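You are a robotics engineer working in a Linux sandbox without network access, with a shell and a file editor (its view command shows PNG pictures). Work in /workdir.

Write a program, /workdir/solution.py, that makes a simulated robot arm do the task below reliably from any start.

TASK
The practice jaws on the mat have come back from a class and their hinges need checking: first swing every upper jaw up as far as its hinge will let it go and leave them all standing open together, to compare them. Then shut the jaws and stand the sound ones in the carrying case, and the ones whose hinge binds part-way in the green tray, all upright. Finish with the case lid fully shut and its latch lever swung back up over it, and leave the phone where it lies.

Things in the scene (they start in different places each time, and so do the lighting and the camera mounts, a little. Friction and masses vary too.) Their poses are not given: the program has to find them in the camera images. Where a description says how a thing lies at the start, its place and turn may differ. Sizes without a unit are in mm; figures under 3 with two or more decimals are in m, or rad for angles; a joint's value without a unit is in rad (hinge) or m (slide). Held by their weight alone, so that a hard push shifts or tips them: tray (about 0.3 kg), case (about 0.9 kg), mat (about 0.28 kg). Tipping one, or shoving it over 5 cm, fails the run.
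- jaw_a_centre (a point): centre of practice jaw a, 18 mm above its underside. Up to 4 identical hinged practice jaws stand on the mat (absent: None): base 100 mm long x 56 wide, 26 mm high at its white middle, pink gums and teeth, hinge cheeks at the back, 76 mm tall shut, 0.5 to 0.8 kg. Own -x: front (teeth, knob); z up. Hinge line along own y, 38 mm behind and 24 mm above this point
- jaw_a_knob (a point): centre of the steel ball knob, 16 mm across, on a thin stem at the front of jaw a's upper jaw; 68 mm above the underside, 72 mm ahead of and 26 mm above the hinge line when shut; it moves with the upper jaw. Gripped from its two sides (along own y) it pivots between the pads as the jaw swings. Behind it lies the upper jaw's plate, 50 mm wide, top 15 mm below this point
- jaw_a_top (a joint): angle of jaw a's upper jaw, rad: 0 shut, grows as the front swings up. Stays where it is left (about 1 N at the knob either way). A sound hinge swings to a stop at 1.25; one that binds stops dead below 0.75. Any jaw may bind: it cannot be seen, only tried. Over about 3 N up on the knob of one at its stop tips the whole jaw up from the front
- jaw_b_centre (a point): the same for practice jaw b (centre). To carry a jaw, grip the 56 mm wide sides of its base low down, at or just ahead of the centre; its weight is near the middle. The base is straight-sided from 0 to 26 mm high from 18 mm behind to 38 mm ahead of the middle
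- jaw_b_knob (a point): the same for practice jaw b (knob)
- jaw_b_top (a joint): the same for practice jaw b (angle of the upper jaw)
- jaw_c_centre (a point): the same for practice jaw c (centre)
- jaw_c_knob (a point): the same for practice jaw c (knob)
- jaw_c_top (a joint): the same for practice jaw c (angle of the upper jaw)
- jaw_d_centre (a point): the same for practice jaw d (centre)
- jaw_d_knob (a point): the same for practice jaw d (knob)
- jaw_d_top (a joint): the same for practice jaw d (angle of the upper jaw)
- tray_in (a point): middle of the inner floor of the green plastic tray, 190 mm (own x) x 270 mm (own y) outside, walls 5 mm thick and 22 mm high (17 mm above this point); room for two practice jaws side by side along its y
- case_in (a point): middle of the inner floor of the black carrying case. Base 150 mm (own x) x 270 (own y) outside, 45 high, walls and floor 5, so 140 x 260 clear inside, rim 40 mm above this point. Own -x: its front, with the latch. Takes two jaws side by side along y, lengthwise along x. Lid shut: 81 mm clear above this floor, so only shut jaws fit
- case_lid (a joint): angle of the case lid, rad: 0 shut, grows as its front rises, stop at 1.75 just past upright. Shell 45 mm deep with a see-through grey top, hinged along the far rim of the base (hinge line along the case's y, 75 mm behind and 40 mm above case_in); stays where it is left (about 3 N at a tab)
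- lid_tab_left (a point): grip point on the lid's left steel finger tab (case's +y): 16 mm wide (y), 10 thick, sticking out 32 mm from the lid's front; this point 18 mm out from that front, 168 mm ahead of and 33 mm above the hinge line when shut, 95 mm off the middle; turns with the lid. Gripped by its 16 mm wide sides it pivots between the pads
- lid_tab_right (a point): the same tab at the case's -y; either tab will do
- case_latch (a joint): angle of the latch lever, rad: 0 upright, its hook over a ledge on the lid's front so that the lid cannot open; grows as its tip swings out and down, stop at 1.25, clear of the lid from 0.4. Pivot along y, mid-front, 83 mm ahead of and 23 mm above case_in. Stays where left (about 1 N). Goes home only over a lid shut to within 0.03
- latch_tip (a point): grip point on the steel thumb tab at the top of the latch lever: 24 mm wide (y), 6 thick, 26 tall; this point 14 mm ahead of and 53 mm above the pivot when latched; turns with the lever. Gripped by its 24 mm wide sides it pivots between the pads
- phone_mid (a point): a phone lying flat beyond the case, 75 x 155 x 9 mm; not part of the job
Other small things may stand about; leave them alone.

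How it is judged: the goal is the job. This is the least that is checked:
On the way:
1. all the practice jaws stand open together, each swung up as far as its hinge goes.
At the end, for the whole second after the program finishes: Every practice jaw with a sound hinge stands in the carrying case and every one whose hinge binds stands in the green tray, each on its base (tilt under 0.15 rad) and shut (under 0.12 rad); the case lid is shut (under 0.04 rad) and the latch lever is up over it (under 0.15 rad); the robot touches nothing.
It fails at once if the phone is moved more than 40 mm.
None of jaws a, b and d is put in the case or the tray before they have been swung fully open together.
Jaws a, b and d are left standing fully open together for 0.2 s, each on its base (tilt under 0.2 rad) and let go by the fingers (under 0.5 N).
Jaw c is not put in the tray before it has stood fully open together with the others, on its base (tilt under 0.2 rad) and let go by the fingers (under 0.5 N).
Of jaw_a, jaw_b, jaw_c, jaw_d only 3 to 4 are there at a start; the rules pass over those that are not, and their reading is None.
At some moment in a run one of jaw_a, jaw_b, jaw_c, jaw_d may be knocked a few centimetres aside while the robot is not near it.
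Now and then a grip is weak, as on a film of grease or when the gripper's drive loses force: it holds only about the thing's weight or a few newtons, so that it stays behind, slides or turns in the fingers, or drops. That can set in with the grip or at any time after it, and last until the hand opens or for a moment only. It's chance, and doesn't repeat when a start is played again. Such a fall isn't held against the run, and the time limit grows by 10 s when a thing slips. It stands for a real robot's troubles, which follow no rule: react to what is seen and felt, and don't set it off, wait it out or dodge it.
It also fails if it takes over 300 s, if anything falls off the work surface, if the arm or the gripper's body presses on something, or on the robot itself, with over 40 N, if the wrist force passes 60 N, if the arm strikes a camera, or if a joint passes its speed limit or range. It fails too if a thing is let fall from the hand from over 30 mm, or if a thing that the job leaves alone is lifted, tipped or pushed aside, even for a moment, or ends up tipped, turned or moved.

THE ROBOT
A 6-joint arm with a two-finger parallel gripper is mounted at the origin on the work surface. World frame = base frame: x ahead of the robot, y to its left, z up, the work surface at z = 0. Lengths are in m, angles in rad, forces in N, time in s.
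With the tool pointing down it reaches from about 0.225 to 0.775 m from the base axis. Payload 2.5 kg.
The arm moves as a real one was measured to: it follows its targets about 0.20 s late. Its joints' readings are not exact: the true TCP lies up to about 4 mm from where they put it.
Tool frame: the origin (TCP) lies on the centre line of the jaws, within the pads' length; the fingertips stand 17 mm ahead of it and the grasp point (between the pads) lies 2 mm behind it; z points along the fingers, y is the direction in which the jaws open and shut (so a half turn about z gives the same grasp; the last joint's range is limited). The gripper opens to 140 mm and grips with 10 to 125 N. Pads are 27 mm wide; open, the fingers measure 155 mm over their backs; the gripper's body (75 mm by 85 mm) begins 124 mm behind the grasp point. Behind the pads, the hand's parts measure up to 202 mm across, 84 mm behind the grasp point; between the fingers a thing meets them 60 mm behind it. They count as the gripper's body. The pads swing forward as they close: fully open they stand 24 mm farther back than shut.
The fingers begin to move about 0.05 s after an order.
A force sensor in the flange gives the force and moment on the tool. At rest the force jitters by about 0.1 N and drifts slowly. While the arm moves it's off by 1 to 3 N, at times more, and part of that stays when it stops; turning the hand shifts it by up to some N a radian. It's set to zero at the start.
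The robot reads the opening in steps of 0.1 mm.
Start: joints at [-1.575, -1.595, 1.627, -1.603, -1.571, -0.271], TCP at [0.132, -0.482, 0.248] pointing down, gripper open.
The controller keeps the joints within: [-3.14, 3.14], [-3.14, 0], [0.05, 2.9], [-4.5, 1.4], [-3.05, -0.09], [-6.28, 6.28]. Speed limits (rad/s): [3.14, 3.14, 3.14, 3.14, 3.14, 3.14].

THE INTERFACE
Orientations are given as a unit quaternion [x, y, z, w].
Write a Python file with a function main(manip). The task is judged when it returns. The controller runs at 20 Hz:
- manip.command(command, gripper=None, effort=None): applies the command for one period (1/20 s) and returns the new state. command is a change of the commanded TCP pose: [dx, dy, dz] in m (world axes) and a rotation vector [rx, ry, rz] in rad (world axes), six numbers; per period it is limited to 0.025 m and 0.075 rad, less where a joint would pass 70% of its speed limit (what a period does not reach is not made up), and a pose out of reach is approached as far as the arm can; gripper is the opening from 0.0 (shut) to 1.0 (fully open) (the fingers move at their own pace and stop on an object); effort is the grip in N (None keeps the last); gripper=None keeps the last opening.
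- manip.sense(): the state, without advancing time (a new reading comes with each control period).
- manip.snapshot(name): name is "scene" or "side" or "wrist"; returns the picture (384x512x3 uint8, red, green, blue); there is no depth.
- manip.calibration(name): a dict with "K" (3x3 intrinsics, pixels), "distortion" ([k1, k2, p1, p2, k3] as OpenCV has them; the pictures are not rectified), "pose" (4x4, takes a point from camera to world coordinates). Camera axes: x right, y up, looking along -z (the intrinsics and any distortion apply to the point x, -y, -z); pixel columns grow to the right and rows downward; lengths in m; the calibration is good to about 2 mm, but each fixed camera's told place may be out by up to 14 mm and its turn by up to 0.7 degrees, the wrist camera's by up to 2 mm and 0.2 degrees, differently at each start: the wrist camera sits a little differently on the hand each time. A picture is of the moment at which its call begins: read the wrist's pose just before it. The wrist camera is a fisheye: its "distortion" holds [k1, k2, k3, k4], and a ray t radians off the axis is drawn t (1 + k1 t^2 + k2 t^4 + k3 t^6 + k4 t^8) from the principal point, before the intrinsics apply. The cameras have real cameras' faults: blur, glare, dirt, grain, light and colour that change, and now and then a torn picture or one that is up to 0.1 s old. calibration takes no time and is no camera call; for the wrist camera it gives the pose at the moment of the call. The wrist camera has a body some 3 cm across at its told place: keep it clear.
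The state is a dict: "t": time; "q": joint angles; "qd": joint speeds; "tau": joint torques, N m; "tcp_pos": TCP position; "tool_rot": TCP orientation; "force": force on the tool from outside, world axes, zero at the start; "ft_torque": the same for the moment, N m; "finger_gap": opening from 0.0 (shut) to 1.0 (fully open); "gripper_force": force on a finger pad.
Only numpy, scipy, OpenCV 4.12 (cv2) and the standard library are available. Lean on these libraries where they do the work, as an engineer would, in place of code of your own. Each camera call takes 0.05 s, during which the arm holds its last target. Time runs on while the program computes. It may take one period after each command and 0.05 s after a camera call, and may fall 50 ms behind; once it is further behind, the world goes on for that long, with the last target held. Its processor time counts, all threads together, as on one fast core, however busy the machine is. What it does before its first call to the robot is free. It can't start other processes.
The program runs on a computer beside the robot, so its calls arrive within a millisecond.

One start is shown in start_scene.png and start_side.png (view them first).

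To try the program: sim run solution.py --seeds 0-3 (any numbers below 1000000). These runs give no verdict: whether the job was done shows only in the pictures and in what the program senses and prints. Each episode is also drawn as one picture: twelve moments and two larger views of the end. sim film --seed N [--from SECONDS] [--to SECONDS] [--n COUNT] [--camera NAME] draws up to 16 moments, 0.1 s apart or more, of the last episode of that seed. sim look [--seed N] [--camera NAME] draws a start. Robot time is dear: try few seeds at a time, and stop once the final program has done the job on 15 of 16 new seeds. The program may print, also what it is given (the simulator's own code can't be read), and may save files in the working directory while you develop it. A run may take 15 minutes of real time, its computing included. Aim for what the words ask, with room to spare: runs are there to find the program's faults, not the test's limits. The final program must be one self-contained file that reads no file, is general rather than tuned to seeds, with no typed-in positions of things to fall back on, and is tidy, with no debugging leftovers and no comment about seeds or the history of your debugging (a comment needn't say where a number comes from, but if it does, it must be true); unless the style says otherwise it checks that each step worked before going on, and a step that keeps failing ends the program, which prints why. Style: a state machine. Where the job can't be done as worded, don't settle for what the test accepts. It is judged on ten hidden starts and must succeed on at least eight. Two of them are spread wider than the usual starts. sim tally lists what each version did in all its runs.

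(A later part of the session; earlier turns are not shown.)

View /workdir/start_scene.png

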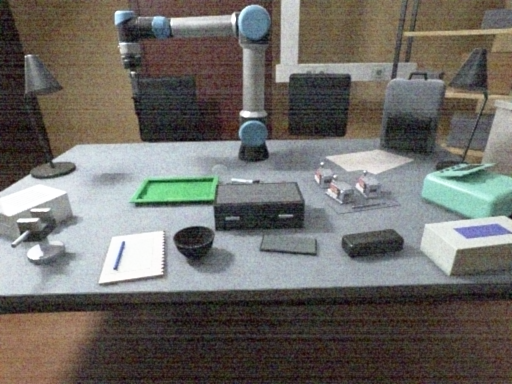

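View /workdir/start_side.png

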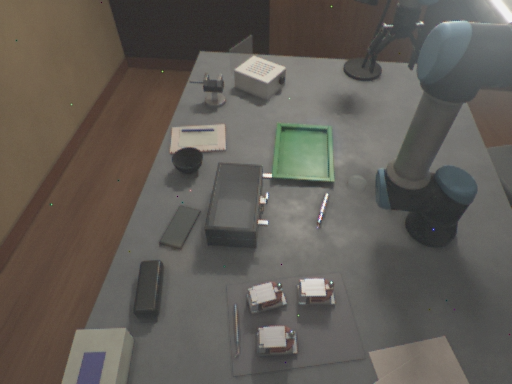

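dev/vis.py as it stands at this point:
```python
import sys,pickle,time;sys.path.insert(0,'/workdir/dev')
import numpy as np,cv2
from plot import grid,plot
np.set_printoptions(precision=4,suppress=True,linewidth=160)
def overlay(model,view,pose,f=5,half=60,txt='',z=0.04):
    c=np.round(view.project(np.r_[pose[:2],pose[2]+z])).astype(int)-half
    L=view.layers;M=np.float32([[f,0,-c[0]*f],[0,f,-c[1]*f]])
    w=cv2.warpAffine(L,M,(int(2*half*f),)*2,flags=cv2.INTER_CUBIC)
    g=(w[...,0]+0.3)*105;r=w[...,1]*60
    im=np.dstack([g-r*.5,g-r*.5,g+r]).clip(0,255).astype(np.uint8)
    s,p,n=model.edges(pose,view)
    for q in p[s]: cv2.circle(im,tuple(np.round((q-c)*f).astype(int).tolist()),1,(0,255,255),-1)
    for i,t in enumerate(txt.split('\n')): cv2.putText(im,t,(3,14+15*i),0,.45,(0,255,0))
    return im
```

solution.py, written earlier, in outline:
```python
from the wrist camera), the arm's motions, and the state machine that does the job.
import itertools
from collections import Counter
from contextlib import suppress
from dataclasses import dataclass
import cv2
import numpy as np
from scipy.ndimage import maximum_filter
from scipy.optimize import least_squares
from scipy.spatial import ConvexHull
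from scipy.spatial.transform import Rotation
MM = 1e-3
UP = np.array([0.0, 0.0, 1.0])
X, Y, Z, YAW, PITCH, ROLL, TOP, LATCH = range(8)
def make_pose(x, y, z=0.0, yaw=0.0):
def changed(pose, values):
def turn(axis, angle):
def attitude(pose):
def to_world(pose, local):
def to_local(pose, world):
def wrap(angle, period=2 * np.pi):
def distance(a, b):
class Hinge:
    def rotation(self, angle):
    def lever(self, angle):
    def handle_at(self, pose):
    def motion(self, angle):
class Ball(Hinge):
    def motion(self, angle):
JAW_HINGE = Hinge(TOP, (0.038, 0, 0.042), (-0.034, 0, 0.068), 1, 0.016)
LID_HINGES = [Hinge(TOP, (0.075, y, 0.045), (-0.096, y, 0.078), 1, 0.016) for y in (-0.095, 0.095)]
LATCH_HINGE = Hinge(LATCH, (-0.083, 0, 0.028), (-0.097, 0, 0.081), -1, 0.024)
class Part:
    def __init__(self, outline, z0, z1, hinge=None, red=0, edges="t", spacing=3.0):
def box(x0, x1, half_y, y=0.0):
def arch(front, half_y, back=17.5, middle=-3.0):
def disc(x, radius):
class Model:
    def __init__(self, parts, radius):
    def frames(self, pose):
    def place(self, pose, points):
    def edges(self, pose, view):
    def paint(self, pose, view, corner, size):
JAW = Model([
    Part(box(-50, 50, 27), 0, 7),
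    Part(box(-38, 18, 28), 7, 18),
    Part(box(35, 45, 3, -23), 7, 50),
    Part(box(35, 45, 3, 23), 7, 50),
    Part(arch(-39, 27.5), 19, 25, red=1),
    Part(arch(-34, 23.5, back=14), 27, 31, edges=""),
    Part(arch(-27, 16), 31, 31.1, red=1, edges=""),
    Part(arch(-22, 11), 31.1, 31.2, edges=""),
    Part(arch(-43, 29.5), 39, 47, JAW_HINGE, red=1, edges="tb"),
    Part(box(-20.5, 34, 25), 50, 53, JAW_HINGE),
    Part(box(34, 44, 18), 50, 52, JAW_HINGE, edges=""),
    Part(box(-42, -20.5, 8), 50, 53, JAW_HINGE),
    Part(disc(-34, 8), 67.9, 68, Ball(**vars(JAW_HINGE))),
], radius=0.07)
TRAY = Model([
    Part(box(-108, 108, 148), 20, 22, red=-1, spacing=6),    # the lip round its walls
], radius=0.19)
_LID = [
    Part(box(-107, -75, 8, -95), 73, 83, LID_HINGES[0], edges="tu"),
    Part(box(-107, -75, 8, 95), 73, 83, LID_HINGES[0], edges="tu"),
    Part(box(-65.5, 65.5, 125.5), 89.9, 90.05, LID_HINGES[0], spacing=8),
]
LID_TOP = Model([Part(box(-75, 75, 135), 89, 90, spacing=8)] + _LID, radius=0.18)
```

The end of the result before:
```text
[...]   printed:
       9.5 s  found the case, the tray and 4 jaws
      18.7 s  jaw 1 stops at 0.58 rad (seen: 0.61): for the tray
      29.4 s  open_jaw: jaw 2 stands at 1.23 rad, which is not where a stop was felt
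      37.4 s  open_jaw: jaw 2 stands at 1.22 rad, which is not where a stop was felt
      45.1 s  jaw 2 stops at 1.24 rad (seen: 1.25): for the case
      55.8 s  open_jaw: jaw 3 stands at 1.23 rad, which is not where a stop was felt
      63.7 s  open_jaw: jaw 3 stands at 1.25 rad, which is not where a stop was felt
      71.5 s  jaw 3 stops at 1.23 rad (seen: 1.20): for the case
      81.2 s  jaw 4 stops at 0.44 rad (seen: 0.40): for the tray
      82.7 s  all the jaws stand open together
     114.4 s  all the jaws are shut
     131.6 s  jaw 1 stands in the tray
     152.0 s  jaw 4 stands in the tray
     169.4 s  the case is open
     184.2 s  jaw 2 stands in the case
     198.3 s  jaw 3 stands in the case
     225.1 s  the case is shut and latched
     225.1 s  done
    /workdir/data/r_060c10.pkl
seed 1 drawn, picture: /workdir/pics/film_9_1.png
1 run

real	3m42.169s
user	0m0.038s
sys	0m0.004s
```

View /workdir/pics/film_9_1.png

```bash
cd /workdir; cat > dev/ticks.py <<'E'
from vis import *
import itertools
R=pickle.load(open(sys.argv[1],'rb'));ims=[]
for k,g in itertools.groupby(R['ticks'],key=lambda t:t[1]):
    g=np.array(list(g));ims.append(plot([g[:,4],g[:,2]*5,g[:,3]*5],w=480,h=300,ylim=(-10,10),title=f't={g[0,0]:.1f} n={len(g)}'))
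cv2.imwrite('/tmp/a.png',grid(ims,4))
S=R['steps'];t=np.array([s[0] for s in S]);F=np.array([s[3] for s in S])
d=np.linalg.norm(F-np.array([np.median(F[max(0,i-60):i+1],0) for i in range(len(F))]),axis=1)
last=-9
for i in np.where(d>14)[0]:
    if t[i]-last>1: print(round(t[i],1),d[i:i+8].round(0),S[i][2],round(S[i][4],4))
    last=t[i]
E
cat > dev/fits.py <<'E'
from vis import *
sys.path.insert(0,'/workdir');import solution as S
R=pickle.load(open(sys.argv[1],'rb'));ims=[];V={}
a,b=float(sys.argv[2]),float(sys.argv[3])
for i,n,p,s in R['fits']:
    t=R['views'][i][2]['t']
    if not a<=t<=b or (len(sys.argv)>4 and n not in sys.argv[4:]): continue
    if i not in V: V[i]=S.View(*R['views'][i])
    m=getattr(S,n);s=S.agreement(m,V[i],p)
    f,h=(2.5,64) if n=='JAW' else (1,160)
    ims.append(overlay(m,V[i],p,f,h,f'v{i} t{t:.0f} s{s:.2f}\ntop{p[6]:.2f} l{p[7]:.2f} p{p[4]:.2f}'))
cv2.imwrite('/tmp/b.png',grid(ims[:42],6));print(len(ims))
E
python3 dev/ticks.py data/r_060c10.pkl;python3 dev/fits.py data/r_060c10.pkl 100 300
```

View /tmp/a.png

View /tmp/b.png

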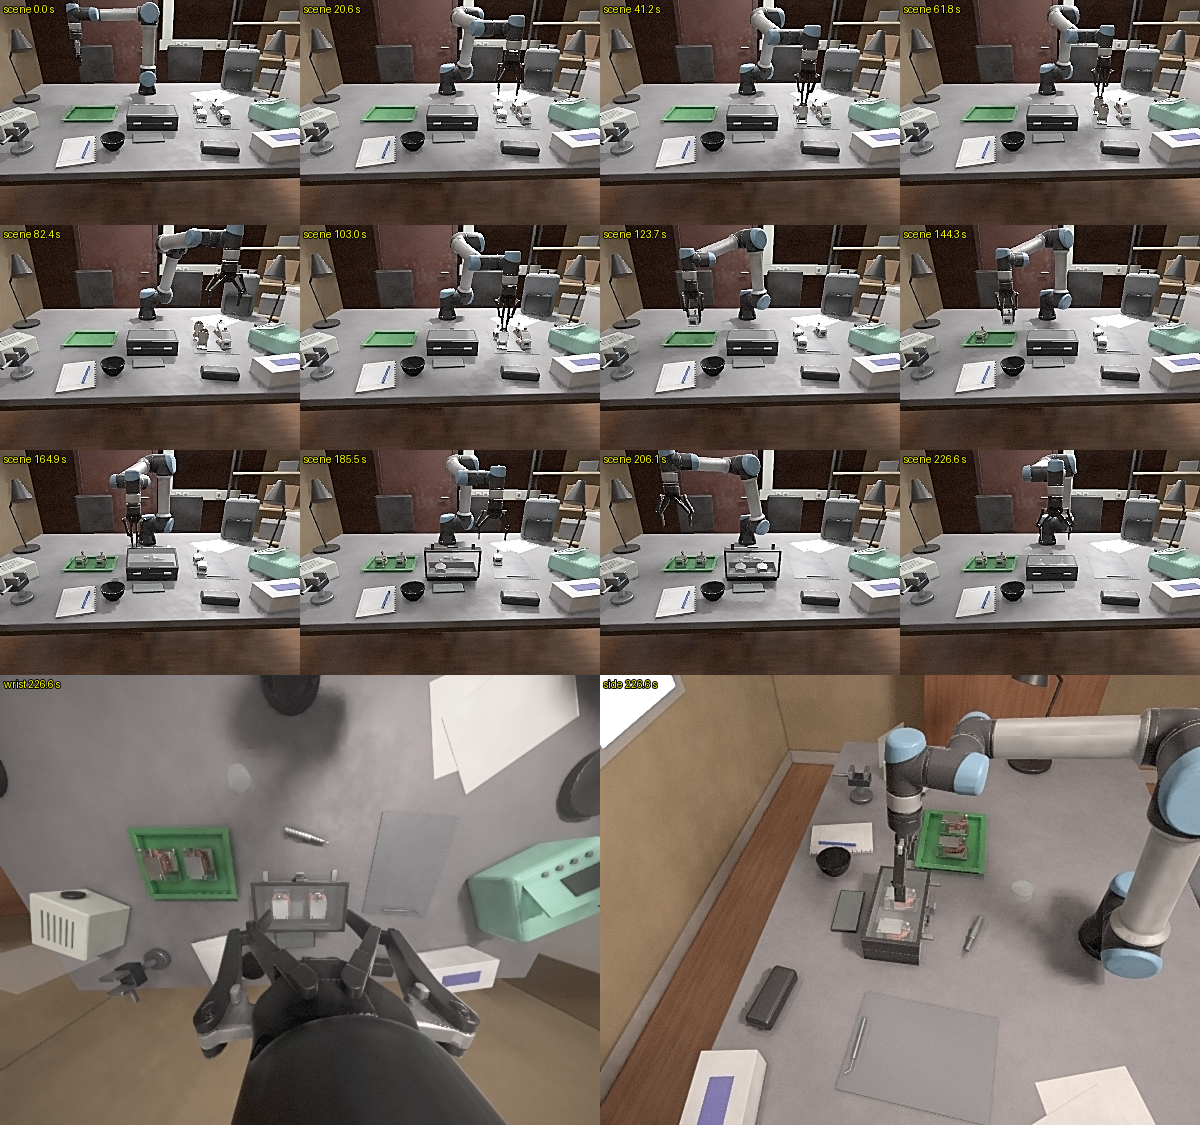

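```text
88.2 [15. 16. 15.  8.  5.  4.  0.  0.] [0.3531 0.4695 0.0829] 0.0142
96.6 [16. 13.  6.  4.  3.  1.  1.  1.] [0.3922 0.314  0.0754] 0.0143
104.7 [14. 15. 13.  7.  3.  2.  2.  2.] [0.5103 0.3087 0.0767] 0.0143
112.5 [15. 12.  7.  4.  4.  2.  2.  2.] [0.5087 0.4293 0.0743] 0.0143
118.0 [15.  2.  4.  4.  4.  4.  3.  3.] [0.5403 0.4271 0.0231] 0.0578
129.6 [17. 37. 21.  1.  0.  1.  0.  1.] [ 0.4356 -0.4185  0.0279] 0.0548
138.8 [14.  4.  5.  5.  5.  5.  4.  4.] [0.3809 0.4687 0.0231] 0.0578
150.0 [23. 47. 24.  1.  1.  1.  0.  0.] [ 0.4387 -0.2986  0.0257] 0.055
156.9 [14.  5.  5.  5.  5.  4.  3.  3.] [0.4796 0.0087 0.0875] 0.0258
163.6 [16.  4.  3.  3.  3.  3.  3.  3.] [ 0.4797 -0.0878  0.0857] 0.0179
182.2 [19. 15.  2.  0.  0.  0.  5.  7.] [ 0.5726 -0.0567  0.0256] 0.055
189.4 [16.  5.  5.  5.  5.  5.  4.  5.] [0.4215 0.3061 0.0231] 0.0578
196.3 [21. 27. 18.  2.  0.  1.  0.  6.] [0.5749 0.0632 0.0253] 0.055
211.3 [16.  5.  4.  4.  4.  4.  4.  3.] [ 0.7013 -0.0939  0.2196] 0.0179
215.7 [17. 20. 21. 21. 17.  6. 10. 10.] [ 0.4796 -0.0871  0.0851] 0.0152
223.1 [19. 19.  9.  7. 10. 12. 13.  2.] [0.4857 0.0071 0.0883] 0.0232
33
```

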